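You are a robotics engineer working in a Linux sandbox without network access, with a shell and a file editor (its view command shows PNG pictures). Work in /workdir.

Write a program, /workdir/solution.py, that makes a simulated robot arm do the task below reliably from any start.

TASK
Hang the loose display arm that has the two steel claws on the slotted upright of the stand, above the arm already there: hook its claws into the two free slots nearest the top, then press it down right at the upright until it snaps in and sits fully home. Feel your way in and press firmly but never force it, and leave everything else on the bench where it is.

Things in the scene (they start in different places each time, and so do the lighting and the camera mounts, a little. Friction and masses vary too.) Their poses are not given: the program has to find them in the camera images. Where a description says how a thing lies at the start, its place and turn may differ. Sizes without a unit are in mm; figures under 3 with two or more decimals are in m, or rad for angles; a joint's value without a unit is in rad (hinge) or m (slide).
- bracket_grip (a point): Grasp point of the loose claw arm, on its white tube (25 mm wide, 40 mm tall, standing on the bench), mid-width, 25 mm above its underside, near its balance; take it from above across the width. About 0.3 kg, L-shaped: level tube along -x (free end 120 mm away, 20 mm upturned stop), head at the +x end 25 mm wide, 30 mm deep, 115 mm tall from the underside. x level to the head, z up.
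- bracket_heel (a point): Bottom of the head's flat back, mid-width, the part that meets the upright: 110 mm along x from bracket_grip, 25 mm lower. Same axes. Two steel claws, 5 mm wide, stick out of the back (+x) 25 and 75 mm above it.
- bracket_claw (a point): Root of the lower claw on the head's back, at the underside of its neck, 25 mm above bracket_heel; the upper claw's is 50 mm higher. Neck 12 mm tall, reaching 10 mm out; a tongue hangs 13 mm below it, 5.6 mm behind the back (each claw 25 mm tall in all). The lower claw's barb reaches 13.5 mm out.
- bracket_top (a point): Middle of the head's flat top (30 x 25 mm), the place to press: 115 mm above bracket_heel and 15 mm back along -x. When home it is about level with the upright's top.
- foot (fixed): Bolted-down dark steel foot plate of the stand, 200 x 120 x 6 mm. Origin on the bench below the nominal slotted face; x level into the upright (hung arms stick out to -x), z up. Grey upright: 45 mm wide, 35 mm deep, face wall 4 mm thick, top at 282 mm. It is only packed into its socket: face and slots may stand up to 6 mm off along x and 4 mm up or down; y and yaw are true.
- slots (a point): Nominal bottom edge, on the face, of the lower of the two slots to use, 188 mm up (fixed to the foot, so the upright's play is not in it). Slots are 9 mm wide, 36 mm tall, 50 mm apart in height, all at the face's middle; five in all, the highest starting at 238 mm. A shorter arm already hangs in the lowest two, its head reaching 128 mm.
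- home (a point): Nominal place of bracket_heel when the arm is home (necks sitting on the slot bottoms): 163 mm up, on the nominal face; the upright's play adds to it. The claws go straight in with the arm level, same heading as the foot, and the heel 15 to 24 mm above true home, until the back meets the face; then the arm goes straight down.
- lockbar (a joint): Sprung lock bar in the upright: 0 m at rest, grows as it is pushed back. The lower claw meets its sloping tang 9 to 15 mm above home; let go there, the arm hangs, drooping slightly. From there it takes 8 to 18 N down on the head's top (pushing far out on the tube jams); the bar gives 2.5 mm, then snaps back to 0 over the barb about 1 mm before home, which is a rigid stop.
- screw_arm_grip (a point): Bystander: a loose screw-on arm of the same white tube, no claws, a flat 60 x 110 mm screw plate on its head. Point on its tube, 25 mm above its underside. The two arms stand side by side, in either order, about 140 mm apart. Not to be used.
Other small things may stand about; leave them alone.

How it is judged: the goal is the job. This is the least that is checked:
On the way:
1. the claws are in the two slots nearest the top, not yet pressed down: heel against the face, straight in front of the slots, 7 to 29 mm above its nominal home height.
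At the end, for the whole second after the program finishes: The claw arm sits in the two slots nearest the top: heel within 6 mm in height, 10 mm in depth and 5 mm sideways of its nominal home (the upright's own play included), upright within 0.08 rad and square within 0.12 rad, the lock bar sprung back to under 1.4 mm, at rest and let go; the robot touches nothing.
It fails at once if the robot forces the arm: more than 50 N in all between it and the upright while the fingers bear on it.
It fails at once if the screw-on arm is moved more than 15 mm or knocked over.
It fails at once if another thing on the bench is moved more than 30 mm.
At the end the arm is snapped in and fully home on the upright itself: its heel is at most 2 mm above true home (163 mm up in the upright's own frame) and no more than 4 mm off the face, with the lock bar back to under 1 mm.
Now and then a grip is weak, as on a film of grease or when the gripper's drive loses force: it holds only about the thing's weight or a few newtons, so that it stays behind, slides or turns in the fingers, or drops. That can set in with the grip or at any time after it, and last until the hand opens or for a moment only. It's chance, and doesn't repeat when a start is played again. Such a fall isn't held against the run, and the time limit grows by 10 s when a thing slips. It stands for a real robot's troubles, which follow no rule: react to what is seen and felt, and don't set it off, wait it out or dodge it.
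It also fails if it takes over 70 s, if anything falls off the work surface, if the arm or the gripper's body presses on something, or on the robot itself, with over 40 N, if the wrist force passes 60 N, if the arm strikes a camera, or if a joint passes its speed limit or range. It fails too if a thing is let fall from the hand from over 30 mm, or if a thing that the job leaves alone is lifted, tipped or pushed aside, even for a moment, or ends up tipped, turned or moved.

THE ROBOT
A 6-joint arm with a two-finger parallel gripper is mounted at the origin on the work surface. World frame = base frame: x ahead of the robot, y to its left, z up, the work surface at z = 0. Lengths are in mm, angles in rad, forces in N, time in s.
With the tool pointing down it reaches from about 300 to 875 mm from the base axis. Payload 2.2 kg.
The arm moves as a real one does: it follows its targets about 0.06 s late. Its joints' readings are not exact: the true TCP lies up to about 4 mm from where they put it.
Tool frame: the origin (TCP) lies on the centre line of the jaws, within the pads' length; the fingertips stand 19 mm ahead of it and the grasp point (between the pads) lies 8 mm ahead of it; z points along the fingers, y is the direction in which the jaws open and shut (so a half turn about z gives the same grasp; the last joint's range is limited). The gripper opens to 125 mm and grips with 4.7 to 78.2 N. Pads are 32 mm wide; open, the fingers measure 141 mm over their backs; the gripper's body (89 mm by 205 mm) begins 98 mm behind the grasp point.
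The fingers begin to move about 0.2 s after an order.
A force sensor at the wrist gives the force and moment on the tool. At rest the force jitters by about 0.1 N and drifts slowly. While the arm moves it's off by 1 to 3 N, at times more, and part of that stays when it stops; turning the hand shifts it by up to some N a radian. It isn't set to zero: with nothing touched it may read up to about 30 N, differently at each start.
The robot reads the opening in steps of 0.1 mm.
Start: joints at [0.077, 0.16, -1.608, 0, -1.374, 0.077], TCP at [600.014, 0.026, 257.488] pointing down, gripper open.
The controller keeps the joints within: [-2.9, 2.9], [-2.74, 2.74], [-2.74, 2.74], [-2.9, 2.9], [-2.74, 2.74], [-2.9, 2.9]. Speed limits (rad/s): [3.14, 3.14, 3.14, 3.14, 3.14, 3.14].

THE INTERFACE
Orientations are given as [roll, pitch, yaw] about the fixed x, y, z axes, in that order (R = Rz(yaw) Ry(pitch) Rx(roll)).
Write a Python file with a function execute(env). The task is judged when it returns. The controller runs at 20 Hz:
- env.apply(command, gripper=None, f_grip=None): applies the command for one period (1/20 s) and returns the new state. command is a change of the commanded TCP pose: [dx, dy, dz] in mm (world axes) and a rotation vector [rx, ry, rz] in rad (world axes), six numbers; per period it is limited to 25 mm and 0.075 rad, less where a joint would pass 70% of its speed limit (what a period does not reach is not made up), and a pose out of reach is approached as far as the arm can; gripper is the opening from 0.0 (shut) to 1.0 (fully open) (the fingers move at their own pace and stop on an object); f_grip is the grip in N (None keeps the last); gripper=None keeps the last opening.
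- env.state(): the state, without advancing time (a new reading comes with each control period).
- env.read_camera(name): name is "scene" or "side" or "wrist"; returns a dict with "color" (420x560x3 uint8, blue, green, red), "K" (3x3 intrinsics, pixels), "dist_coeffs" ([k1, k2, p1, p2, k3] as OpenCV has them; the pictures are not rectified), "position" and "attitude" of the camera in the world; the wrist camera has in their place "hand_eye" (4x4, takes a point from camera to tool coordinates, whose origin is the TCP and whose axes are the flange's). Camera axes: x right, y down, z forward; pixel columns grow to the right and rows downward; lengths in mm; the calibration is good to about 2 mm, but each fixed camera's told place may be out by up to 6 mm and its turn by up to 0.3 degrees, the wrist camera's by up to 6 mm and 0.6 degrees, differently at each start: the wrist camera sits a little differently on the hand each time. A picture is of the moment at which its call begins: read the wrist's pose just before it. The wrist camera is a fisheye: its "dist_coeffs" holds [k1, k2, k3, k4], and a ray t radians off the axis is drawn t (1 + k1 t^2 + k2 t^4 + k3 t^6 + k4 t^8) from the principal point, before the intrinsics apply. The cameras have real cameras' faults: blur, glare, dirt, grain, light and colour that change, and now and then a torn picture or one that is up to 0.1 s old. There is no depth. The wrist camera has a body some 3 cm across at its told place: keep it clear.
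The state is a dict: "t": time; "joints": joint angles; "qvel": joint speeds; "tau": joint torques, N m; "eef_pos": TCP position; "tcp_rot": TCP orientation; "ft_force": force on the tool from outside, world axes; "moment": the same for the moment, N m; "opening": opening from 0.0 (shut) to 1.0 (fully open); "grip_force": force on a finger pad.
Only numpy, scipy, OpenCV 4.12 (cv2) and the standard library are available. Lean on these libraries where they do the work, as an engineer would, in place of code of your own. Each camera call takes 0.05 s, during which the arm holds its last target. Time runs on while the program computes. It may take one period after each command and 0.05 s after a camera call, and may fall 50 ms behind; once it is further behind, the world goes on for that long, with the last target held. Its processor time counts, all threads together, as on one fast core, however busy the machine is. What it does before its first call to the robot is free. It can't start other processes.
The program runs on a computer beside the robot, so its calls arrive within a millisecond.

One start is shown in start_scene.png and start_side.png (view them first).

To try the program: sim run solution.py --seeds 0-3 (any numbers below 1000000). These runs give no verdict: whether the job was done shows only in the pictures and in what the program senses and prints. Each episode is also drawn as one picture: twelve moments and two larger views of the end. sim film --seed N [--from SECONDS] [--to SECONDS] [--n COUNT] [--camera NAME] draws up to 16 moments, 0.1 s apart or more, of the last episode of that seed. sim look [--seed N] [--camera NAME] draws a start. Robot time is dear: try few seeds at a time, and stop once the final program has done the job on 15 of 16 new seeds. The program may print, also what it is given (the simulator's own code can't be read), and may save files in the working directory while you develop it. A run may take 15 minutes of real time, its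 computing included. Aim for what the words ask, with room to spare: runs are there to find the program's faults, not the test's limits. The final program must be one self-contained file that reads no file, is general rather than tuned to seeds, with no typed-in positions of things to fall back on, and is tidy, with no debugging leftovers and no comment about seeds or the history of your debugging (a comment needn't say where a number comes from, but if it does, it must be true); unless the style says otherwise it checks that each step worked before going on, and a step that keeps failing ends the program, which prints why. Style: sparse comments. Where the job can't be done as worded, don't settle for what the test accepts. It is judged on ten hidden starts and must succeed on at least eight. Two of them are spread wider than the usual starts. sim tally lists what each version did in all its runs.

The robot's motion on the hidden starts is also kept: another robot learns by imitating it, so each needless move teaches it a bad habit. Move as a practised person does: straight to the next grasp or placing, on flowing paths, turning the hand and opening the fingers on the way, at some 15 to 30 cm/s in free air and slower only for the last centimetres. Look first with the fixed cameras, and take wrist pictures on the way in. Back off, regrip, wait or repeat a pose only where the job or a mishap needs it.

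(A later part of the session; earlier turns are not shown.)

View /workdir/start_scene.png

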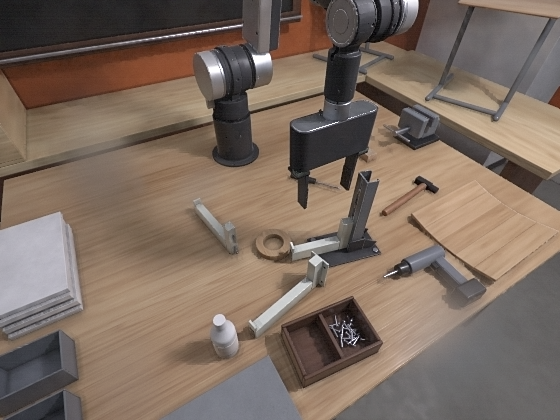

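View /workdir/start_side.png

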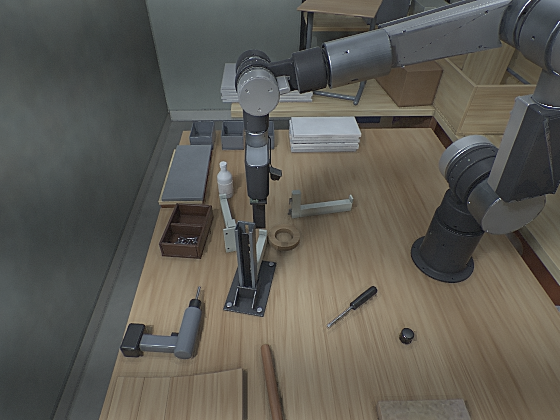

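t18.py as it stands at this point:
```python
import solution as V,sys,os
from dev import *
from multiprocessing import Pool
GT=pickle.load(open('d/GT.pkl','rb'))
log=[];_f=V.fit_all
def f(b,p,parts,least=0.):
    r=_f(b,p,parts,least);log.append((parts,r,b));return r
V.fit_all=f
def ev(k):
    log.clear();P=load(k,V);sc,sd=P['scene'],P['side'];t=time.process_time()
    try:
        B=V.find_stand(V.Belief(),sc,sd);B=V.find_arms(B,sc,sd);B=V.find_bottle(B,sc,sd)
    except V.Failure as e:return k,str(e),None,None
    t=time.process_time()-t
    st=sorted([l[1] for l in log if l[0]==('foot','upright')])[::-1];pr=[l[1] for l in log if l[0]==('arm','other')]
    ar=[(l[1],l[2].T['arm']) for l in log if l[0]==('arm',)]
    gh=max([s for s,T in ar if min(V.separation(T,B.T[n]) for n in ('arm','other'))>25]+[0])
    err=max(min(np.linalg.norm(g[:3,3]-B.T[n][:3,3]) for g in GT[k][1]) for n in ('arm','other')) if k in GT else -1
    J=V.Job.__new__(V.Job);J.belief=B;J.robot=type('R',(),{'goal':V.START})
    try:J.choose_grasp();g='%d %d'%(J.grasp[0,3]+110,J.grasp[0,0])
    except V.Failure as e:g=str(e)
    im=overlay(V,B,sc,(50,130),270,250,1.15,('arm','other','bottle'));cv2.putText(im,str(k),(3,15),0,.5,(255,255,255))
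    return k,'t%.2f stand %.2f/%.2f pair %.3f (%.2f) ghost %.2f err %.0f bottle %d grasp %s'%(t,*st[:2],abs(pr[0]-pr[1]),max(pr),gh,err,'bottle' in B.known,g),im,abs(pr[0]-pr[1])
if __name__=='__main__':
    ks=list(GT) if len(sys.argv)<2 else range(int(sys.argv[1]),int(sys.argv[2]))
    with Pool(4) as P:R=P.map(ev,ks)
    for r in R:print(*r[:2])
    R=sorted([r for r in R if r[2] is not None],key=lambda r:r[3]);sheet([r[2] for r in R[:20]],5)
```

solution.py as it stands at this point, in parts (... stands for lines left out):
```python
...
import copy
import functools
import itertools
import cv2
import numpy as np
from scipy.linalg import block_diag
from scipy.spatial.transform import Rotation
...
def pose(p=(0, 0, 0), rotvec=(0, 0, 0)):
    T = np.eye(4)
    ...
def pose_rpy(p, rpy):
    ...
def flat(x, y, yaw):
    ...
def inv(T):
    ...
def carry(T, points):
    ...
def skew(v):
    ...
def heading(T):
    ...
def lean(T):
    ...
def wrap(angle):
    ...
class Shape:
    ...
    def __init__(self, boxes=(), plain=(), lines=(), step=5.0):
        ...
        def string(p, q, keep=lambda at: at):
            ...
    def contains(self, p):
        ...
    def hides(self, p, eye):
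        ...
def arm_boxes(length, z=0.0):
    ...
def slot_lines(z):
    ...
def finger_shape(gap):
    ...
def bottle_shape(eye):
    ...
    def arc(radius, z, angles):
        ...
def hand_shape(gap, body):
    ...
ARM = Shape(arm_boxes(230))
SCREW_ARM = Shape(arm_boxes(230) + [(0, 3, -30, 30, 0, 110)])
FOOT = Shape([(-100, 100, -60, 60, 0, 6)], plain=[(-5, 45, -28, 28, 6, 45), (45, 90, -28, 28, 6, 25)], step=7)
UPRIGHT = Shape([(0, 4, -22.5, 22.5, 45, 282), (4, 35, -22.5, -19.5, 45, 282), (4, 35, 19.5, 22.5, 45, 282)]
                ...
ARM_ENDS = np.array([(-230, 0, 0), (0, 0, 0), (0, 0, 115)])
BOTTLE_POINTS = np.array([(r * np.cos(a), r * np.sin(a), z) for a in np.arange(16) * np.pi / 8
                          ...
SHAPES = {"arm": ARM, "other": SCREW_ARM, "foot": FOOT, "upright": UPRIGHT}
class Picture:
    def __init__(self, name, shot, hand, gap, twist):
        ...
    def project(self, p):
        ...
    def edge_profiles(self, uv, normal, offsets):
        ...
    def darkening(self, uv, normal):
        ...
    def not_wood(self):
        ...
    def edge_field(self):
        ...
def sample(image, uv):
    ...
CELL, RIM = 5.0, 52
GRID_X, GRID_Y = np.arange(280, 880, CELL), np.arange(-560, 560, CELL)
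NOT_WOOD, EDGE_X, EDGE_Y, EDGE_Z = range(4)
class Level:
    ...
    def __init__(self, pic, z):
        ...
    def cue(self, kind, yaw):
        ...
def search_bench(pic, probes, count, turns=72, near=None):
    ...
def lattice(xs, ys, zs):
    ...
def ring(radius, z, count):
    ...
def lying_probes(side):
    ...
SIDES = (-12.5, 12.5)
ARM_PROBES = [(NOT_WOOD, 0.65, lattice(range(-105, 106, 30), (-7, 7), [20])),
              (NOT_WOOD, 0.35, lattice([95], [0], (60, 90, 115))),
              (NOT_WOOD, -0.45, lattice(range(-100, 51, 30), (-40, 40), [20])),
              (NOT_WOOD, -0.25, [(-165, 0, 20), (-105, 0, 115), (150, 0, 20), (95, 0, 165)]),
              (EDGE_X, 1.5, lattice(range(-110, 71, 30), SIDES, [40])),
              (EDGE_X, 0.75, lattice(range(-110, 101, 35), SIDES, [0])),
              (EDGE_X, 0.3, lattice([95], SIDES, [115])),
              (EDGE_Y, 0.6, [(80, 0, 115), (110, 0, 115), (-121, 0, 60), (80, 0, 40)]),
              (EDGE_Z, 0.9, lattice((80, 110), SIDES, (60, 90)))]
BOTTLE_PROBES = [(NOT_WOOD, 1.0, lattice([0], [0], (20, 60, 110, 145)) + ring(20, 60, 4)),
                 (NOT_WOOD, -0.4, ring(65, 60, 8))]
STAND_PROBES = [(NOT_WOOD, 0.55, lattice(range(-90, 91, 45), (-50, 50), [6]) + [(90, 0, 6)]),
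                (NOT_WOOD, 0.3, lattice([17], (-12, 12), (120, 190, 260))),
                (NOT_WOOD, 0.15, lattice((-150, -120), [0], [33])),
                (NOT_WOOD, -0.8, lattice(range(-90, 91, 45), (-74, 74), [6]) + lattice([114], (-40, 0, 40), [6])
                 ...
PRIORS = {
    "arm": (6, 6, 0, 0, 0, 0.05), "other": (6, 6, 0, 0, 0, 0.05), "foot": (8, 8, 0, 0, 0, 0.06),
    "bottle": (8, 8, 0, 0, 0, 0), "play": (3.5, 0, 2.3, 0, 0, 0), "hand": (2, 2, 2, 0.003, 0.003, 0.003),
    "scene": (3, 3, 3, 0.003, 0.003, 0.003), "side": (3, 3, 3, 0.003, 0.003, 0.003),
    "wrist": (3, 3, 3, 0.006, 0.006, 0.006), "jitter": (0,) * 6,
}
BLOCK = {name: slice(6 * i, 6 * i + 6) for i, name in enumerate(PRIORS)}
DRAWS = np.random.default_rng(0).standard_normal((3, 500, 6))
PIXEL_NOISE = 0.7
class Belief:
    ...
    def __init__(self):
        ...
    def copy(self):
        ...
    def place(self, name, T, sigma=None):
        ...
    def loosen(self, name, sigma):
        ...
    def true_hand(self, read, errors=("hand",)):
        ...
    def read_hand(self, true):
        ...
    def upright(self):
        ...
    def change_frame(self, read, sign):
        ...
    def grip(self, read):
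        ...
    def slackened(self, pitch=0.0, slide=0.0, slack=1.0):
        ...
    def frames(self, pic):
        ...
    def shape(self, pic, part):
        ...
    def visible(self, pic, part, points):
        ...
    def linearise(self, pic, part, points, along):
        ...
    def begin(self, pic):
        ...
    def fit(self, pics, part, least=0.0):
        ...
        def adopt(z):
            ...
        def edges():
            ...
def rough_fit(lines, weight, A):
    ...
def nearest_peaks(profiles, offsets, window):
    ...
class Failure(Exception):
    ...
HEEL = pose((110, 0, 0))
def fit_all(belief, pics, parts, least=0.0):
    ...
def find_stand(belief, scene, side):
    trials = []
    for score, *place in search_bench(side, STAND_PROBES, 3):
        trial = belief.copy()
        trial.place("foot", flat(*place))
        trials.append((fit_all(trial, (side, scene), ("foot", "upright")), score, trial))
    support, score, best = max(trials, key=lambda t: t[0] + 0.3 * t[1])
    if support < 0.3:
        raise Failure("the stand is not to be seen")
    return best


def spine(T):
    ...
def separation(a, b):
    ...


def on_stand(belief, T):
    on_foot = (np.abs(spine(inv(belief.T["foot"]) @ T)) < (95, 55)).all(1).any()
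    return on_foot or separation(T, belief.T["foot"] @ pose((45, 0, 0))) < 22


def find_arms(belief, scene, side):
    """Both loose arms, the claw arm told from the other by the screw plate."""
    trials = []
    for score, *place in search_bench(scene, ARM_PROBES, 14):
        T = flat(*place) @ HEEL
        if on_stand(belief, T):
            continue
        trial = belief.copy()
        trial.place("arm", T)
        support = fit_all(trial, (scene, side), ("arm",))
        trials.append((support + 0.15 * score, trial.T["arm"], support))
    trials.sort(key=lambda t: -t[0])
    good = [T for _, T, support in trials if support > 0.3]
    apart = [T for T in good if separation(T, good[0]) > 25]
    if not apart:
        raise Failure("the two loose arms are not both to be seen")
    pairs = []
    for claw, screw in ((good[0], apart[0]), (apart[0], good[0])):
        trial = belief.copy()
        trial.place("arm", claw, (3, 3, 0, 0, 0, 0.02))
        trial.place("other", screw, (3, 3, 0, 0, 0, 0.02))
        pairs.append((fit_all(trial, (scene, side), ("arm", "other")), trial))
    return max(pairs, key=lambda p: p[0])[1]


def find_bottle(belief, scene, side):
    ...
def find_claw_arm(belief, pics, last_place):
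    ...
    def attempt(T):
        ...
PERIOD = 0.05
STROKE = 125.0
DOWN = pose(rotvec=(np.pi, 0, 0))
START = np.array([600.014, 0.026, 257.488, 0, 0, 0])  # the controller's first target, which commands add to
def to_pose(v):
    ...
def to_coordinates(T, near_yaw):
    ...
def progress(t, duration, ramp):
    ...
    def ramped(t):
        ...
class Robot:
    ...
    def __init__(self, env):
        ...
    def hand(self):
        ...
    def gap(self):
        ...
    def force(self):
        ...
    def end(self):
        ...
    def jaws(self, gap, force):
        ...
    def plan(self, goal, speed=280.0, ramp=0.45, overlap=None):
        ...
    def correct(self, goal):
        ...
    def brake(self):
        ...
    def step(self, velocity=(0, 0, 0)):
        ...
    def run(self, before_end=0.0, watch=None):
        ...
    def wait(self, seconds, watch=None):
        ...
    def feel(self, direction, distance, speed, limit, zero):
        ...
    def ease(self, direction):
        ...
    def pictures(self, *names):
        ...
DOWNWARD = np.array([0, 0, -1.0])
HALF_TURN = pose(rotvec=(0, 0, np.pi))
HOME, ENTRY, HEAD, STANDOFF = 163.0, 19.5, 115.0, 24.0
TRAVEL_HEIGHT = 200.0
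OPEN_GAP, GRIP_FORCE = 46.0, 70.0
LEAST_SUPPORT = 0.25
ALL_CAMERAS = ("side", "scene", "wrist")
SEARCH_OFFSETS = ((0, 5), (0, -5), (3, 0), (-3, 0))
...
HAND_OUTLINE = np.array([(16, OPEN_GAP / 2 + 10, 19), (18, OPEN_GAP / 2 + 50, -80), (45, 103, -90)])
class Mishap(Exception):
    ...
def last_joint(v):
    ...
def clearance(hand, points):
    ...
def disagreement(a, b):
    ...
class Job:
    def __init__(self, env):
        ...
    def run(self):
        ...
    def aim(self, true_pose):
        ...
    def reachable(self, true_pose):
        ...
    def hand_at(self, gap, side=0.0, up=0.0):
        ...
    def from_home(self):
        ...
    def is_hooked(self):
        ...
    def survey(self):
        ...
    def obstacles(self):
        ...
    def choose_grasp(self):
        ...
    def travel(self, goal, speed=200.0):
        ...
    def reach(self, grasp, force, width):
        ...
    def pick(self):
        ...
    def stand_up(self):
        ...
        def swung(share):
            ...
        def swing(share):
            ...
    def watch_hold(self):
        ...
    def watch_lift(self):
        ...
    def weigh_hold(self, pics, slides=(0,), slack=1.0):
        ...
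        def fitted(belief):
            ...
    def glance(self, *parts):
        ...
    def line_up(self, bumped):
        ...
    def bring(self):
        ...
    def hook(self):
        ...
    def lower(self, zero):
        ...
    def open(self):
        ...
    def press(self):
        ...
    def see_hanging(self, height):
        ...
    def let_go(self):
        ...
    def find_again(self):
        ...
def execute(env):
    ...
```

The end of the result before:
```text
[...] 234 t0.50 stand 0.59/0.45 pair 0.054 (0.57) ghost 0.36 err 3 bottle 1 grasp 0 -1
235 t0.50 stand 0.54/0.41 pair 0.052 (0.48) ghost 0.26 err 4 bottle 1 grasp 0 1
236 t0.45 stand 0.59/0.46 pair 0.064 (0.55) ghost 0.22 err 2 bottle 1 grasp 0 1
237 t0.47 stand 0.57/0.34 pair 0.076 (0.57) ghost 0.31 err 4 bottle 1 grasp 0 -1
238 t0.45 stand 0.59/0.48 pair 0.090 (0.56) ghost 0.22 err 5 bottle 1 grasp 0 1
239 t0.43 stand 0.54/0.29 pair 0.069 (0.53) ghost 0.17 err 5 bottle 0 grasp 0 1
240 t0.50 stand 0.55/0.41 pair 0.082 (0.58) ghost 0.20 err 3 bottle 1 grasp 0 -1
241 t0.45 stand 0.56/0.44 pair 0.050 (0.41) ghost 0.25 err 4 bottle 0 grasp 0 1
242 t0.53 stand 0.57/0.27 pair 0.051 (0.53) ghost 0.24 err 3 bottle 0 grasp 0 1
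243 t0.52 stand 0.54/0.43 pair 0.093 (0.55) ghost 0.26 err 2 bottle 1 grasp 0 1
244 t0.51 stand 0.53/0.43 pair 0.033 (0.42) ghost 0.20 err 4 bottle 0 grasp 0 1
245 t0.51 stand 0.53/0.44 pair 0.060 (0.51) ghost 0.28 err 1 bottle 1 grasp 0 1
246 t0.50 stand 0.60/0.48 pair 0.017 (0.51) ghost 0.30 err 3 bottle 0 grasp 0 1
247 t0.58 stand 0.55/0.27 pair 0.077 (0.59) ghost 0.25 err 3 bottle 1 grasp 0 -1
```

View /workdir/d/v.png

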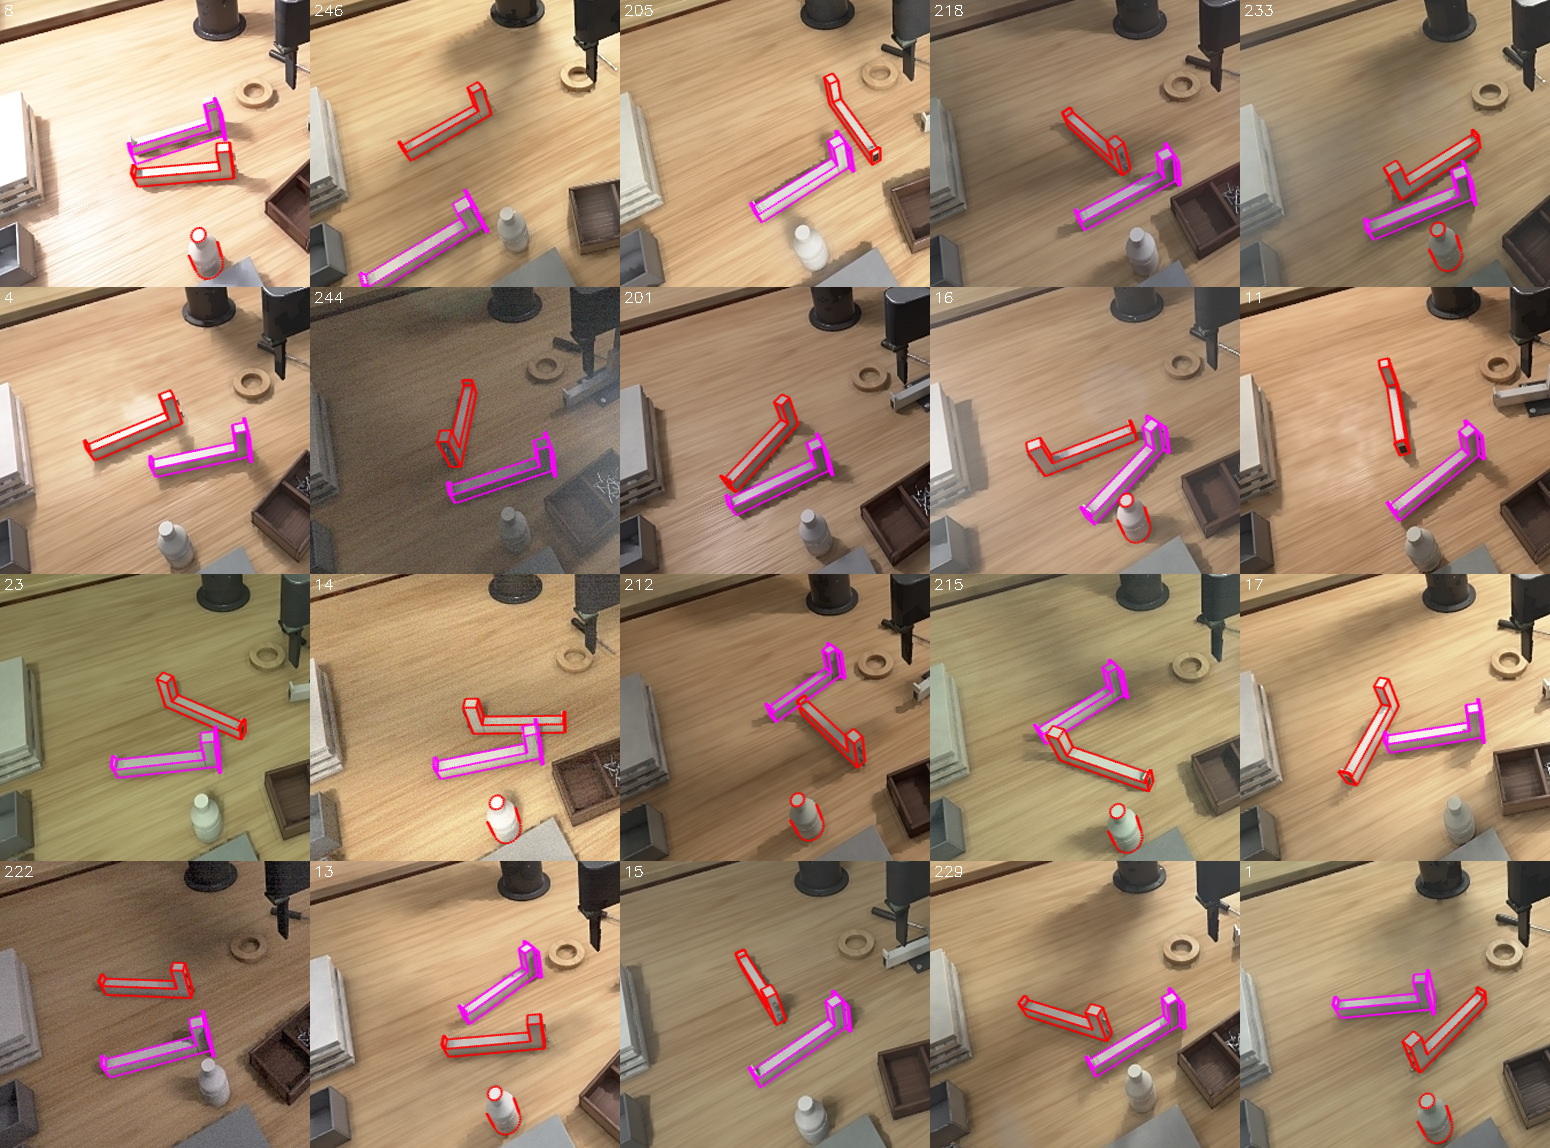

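```bash
cd /workdir && python3 - <<'P'
s=open('vis.py').read()
a=s.index("    trials = []\n    for score, *place in search_bench(scene, ARM_PROBES");b=s.index("    pairs = []")
s=s[:a]+'''    def fitted(T):
        trial = belief.copy()
        trial.place("arm", T)
        return fit_all(trial, (scene, side), ("arm",)), trial.T["arm"]

    places = [(score, flat(*place) @ HEEL) for score, *place in search_bench(scene, ARM_PROBES, 12)]
    trials = [(score, *fitted(T)) for score, T in places if not on_stand(belief, T)]
    trials.sort(key=lambda t: -0.15 * t[0] - t[1])
    good = [T for _, support, T in trials if support > 0.3]
    apart = [T for T in good if separation(T, good[0]) > 25]
    if not apart:
        raise Failure("the two loose arms are not both to be seen")
    arms = [max((fitted(T @ flat(0, 0, turn)) for turn in (0, -0.08, 0.08)), key=lambda t: t[0])[1]
            for T in (good[0], apart[0])]
'''+s[b:]
s=s.replace("((good[0], apart[0]), (apart[0], good[0]))","(arms, arms[::-1])")
open('vis.py','w').write(s)
s=open('t18.py').read()
s=s.replace("    err=max(","    if gh>.34:print(k,[(round(float(s),2),vec(T)[[0,1,5]].round()) for s,T in ar if s==gh],vec(B.T['foot'])[[0,1,5]],vec(B.T['arm'])[[0,1,5]],vec(B.T['other'])[[0,1,5]])\n    err=max(")
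open('t18.py','w').write(s)
P
cat vis.py task.py > solution.py;OMP_NUM_THREADS=1 OPENBLAS_NUM_THREADS=1 python3 t18.py | awk '/array/||$6<0.035||$11>6'
```

```text
5 [(0.44, array([  548.,   328., -1237.]))] [ 438.4  252.2 1407.5] [ 572.5 -140.   649.2] [ 418.  -357.6  952.9]
9 [(0.35, array([  656.,   271., -1137.]))] [ 662.7  111.4 1736.6] [ 583.2 -152.3 1229.1] [ 411.  -253.2 1423.9]
234 [(0.34, array([ 544.,  335., -958.]))] [ 580.6  227.  1449.1] [ 407.5 -349.5 2672.9] [ 312.9 -250.8 1523. ]
19 [(0.35, array([ 487.,  438., -941.]))] [ 593.8  283.7 1309.6] [ 617.  -322.   632.1] [ 653.6 -194.8 1704.9]
227 [(0.36, array([ 790.,  170., 1914.]))] [ 591.3  308.8 1495.2] [ 408.7 -257.1  928. ] [ 566.4 -256.  1670.5]
0 [(0.41, array([  612.,   308., -1040.]))] [ 501.4  208.7 1276.2] [  459.1  -449.2 -2573.3] [ 459.1 -164.7 1407.8]
4 [(0.38, array([  560.,   421., -1001.]))] [ 632.6  306.  1316.2] [ 415.9 -273.6 1560.4] [ 599.9 -159.2 1291.2]
4 t0.53 stand 0.53/0.29 pair 0.031 (0.54) ghost 0.38 err 3 bottle 0 grasp 0 1
8 t0.55 stand 0.60/0.27 pair 0.011 (0.48) ghost 0.24 err 23 bottle 1 grasp 0 1
13 t0.58 stand 0.61/0.47 pair 0.043 (0.51) ghost 0.23 err 8 bottle 1 grasp 0 1
16 t0.55 stand 0.53/0.41 pair 0.032 (0.55) ghost 0.28 err 3 bottle 1 grasp 0 1
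205 t0.51 stand 0.64/0.28 pair 0.019 (0.57) ghost 0.26 err 7 bottle 0 grasp 0 -1
218 t0.53 stand 0.51/0.40 pair 0.033 (0.48) ghost 0.23 err 5 bottle 0 grasp 0 1
233 t0.58 stand 0.56/0.42 pair 0.025 (0.52) ghost 0.17 err 1 bottle 1 grasp 0 1
244 t0.54 stand 0.53/0.43 pair 0.033 (0.42) ghost 0.20 err 4 bottle 0 grasp 0 1
246 t0.54 stand 0.60/0.48 pair 0.017 (0.51) ghost 0.26 err 3 bottle 0 grasp 0 1
```

```bash
cd /workdir && cat > t19.py <<'P'
from t18 import *
ev(8)
print([vec(g) for g in GT[8][1]])
for p,r,b in log:print(p,round(r,3),vec(b.T['arm'])[[0,1,5]],vec(b.T['other'])[[0,1,5]])
P=load(8,V);print(V.search_bench(P['scene'],V.ARM_PROBES,4))
P
python3 t19.py
```

```text
[array([ 600.4, -223.3,    0. ,    0. ,    0. , 1170.7]), array([ 443.8, -193.4,    0. ,    0. ,    0. , 1450.3])]
('foot', 'upright') 0.597 [0. 0. 0.] [0. 0. 0.]
('foot', 'upright') 0.263 [0. 0. 0.] [0. 0. 0.]
('foot', 'upright') 0.267 [0. 0. 0.] [0. 0. 0.]
('arm',) 0.54 [ 600.9 -223.6 1170. ] [0. 0. 0.]
('arm',) 0.467 [ 463.1 -197.2 1467.6] [0. 0. 0.]
('arm',) 0.18 [ 448.2  300.2 -863.6] [0. 0. 0.]
('arm',) 0.236 [ 497.9  302.7 -896.5] [0. 0. 0.]
('arm',) 0.224 [  812.4   104.4 -1282.8] [0. 0. 0.]
('arm',) 0.218 [ 456.8   26.2 -583.9] [0. 0. 0.]
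('arm',) 0.539 [ 599.8 -223.3 1171.3] [0. 0. 0.]
('arm',) 0.539 [ 599.9 -223.4 1169.3] [0. 0. 0.]
('arm',) 0.544 [ 599.7 -223.3 1173.3] [0. 0. 0.]
('arm',) 0.467 [ 465.9 -197.7 1465.7] [0. 0. 0.]
('arm',) 0.467 [ 449.6 -194.1 1443.6] [0. 0. 0.]
('arm',) 0.467 [ 465.8 -197.6 1467.6] [0. 0. 0.]
('arm', 'other') 0.475 [ 599.1 -223.3 1171.8] [ 466.7 -198.  1461. ]
('arm', 'other') 0.465 [ 466.2 -197.6 1466.2] [ 599.  -223.6 1172.5]
('bottle',) 0.536 [ 598.3 -223.2 1170.9] [ 465.9 -197.8 1460.2]
('bottle',) 0.175 [ 599.2 -224.2 1172.4] [ 466.8 -198.9 1461.3]
[(2.6003777980804443, np.float64(560.0), np.float64(-325.0), np.float64(1.1344640137963147)), (2.49784255027771, np.float64(440.0), np.float64(345.0), np.float64(-0.8726646259971638)), (2.4967763423919678, np.float64(440.0), np.float64(-305.0), np.float64(1.4835298641951802)), (2.346487522125244, np.float64(380.0), np.float64(385.0), np.float64(-0.8726646259971638))]
```

```bash
cd /workdir && python3 - <<'P'
s=open('vis.py').read()
s=s.replace('''def find_arms(belief, scene, side):''','''def whiteness(belief, pic):
    """How much of the top of the arm's tube, as believed, is in view and not the colour of wood."""
    points = np.array(lattice(range(-220, -40, 20), (-7, 7), [40]))
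    frames = belief.frames(pic)
    uv = pic.project(carry(inv(frames["camera"][0]) @ frames["arm"][0], points))[0]
    return np.mean(sample(pic.not_wood, uv) * belief.visible(pic, "arm", points))


def find_arms(belief, scene, side):''')
s=s.replace('''return fit_all(trial, (scene, side), ("arm",)), trial.T["arm"]''','''return fit_all(trial, (scene, side), ("arm",)) + 0.2 * whiteness(trial, scene), trial.T["arm"]''')
s=s.replace('''good = [T for _, support, T in trials if support > 0.3]''','''good = [T for _, merit, T in trials if merit > 0.45]''')
s=s.replace('''trial.place("arm", claw, (3, 3, 0, 0, 0, 0.02))
        trial.place("other", screw, (3, 3, 0, 0, 0, 0.02))''','''trial.place("arm", claw, (2.5, 2.5, 0, 0, 0, 0.015))
        trial.place("other", screw, (2.5, 2.5, 0, 0, 0, 0.015))''')
open('vis.py','w').write(s)
s=open('t18.py').read()
s=s.replace("(l[1],l[2].T['arm']) for","(l[1]+.2*V.whiteness(l[2],sc),l[2].T['arm']) for").replace("gh>.34","gh>.44")
s=s.replace("bottle %d grasp %s'%","bottle %d grasp %s true %.2f'%").replace("B.known,g)","B.known,g,min(max([0]+[s for s,T in ar if np.linalg.norm(T[:3,3]-B.T[n][:3,3])<12]) for n in ('arm','other')))")
open('t18.py','w').write(s)
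P
cat vis.py task.py > solution.py;OMP_NUM_THREADS=1 OPENBLAS_NUM_THREADS=1 python3 t18.py | awk '/array/||$6<0.03||$11>6||$18<0.6||$9>0.38'
```

```text
5 [(0.45, array([  759.,    32., -1559.]))] [ 438.4  252.2 1407.6] [ 572.6 -139.9  649.7] [ 418.  -357.7  953.3]
228 [(0.47, array([  834.,    54., -1231.]))] [ 542.    90.7 1441.3] [  460.9  -412.1 -2940.8] [ 418.6 -199.4 1508.3]
21 [(0.44, array([  802.,    85., -1404.]))] [ 511.2  133.3 1324.3] [ 659.1 -245.9  945.6] [ 454.9 -232.1 1411.5]
220 [(0.47, array([  834.,    30., -1291.]))] [ 604.7  119.1 1820.3] [ 492.4 -188.7 1894.5] [ 430.2 -264.2 1922.5]
237 [(0.46, array([  809.,    60., -1333.]))] [ 504.4   78.6 1744.8] [  534.3  -429.  -1983.2] [ 470.6 -200.8 1299.6]
0 t0.53 stand 0.61/0.46 pair 0.094 (0.59) ghost 0.41 err 3 bottle 1 grasp 0 -1 true 0.71
5 t0.58 stand 0.60/0.50 pair 0.065 (0.52) ghost 0.45 err 3 bottle 0 grasp 0 1 true 0.68
8 t0.54 stand 0.60/0.27 pair 0.009 (0.48) ghost 0.32 err 23 bottle 1 grasp 0 1 true 0.49
13 t0.53 stand 0.61/0.47 pair 0.040 (0.51) ghost 0.39 err 9 bottle 1 grasp 0 1 true 0.67
15 t0.55 stand 0.52/0.40 pair 0.050 (0.55) ghost 0.44 err 2 bottle 0 grasp 0 1 true 0.72
17 t0.51 stand 0.62/0.46 pair 0.041 (0.56) ghost 0.40 err 3 bottle 0 grasp 20 -1 true 0.76
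21 t0.52 stand 0.55/0.44 pair 0.061 (0.50) ghost 0.44 err 5 bottle 1 grasp 0 1 true 0.67
202 t0.55 stand 0.55/0.45 pair 0.079 (0.53) ghost 0.43 err 3 bottle 1 grasp 0 1 true 0.66
205 t0.49 stand 0.64/0.28 pair 0.021 (0.57) ghost 0.41 err 7 bottle 0 grasp 0 -1 true 0.77
214 t0.54 stand 0.57/0.45 pair 0.054 (0.53) ghost 0.41 err 3 bottle 0 grasp 35 -1 true 0.67
216 t0.55 stand 0.58/0.47 pair 0.056 (0.50) ghost 0.42 err 6 bottle 0 grasp 0 1 true 0.64
220 t0.52 stand 0.59/0.31 pair 0.075 (0.62) ghost 0.47 err 2 bottle 1 grasp 0 1 true 0.78
222 t0.50 stand 0.58/0.29 pair 0.039 (0.51) ghost 0.39 err 4 bottle 0 grasp 0 1 true 0.70
225 t0.51 stand 0.59/0.46 pair 0.041 (0.51) ghost 0.41 err 3 bottle 1 grasp 0 1 true 0.67
227 t0.52 stand 0.55/0.28 pair 0.046 (0.50) ghost 0.40 err 5 bottle 0 grasp 0 1 true 0.70
228 t0.55 stand 0.56/0.34 pair 0.069 (0.59) ghost 0.47 err 4 bottle 1 grasp 0 -1 true 0.73
231 t0.51 stand 0.59/0.32 pair 0.078 (0.56) ghost 0.00 err 2 bottle 1 grasp 0 1 true 0.59
233 t0.54 stand 0.56/0.42 pair 0.027 (0.53) ghost 0.17 err 1 bottle 1 grasp 0 1 true 0.72
234 t0.55 stand 0.59/0.45 pair 0.054 (0.57) ghost 0.42 err 3 bottle 1 grasp 0 -1 true 0.69
237 t0.58 stand 0.57/0.34 pair 0.068 (0.57) ghost 0.46 err 3 bottle 1 grasp 0 -1 true 0.69
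241 t0.53 stand 0.56/0.44 pair 0.049 (0.41) ghost 0.36 err 4 bottle 0 grasp 0 1 true 0.58
244 t0.55 stand 0.53/0.43 pair 0.034 (0.42) ghost 0.31 err 4 bottle 0 grasp 0 1 true 0.56
246 t0.52 stand 0.60/0.48 pair 0.017 (0.51) ghost 0.37 err 3 bottle 0 grasp 0 1 true 0.64
```

```bash
cd /workdir && python3 t19.py | tail -12; cat > t20.py <<'P'
from t18 import *
ev(8);P=load(8,V);B=log[-1][2];C=B.copy();C.T['other']=GT[8][1][1]
E=B.copy();E.known=set()
sheet([around(V,b,P[n],'other',(-110,0,40),130,100,4) if b is not E else crop(P[n],P[n].project(V.carry(V.inv(P[n].told)@C.T['other'],[(-110,0,40)]))[0][0]-(65,50),130,100,4) for n in ('scene','side') for b in (B,C,E)],3)
P
python3 t20.py
```

View /workdir/d/v.png

```text
('arm',) 0.218 [ 456.8   26.2 -583.9] [0. 0. 0.]
('arm',) 0.539 [ 599.8 -223.3 1171.3] [0. 0. 0.]
('arm',) 0.539 [ 599.9 -223.4 1169.3] [0. 0. 0.]
('arm',) 0.544 [ 599.7 -223.3 1173.3] [0. 0. 0.]
('arm',) 0.467 [ 465.9 -197.7 1465.7] [0. 0. 0.]
('arm',) 0.467 [ 449.6 -194.1 1443.6] [0. 0. 0.]
('arm',) 0.467 [ 465.8 -197.6 1467.6] [0. 0. 0.]
('arm', 'other') 0.548 [ 600.6 -223.5 1172.9] [ 447.4 -194.  1442.7]
('arm', 'other') 0.471 [ 447.6 -193.8 1444.7] [ 600.4 -223.8 1173.7]
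('bottle',) 0.531 [ 599.9 -223.4 1172.1] [ 446.7 -193.8 1442.2]
('bottle',) 0.133 [ 600.4 -224.3 1173.2] [ 447.2 -194.8 1442.8]
[(2.6003777980804443, np.float64(560.0), np.float64(-325.0), np.float64(1.1344640137963147)), (2.49784255027771, np.float64(440.0), np.float64(345.0), np.float64(-0.8726646259971638)), (2.4967763423919678, np.float64(440.0), np.float64(-305.0), np.float64(1.4835298641951802)), (2.346487522125244, np.float64(380.0), np.float64(385.0), np.float64(-0.8726646259971638))]
```

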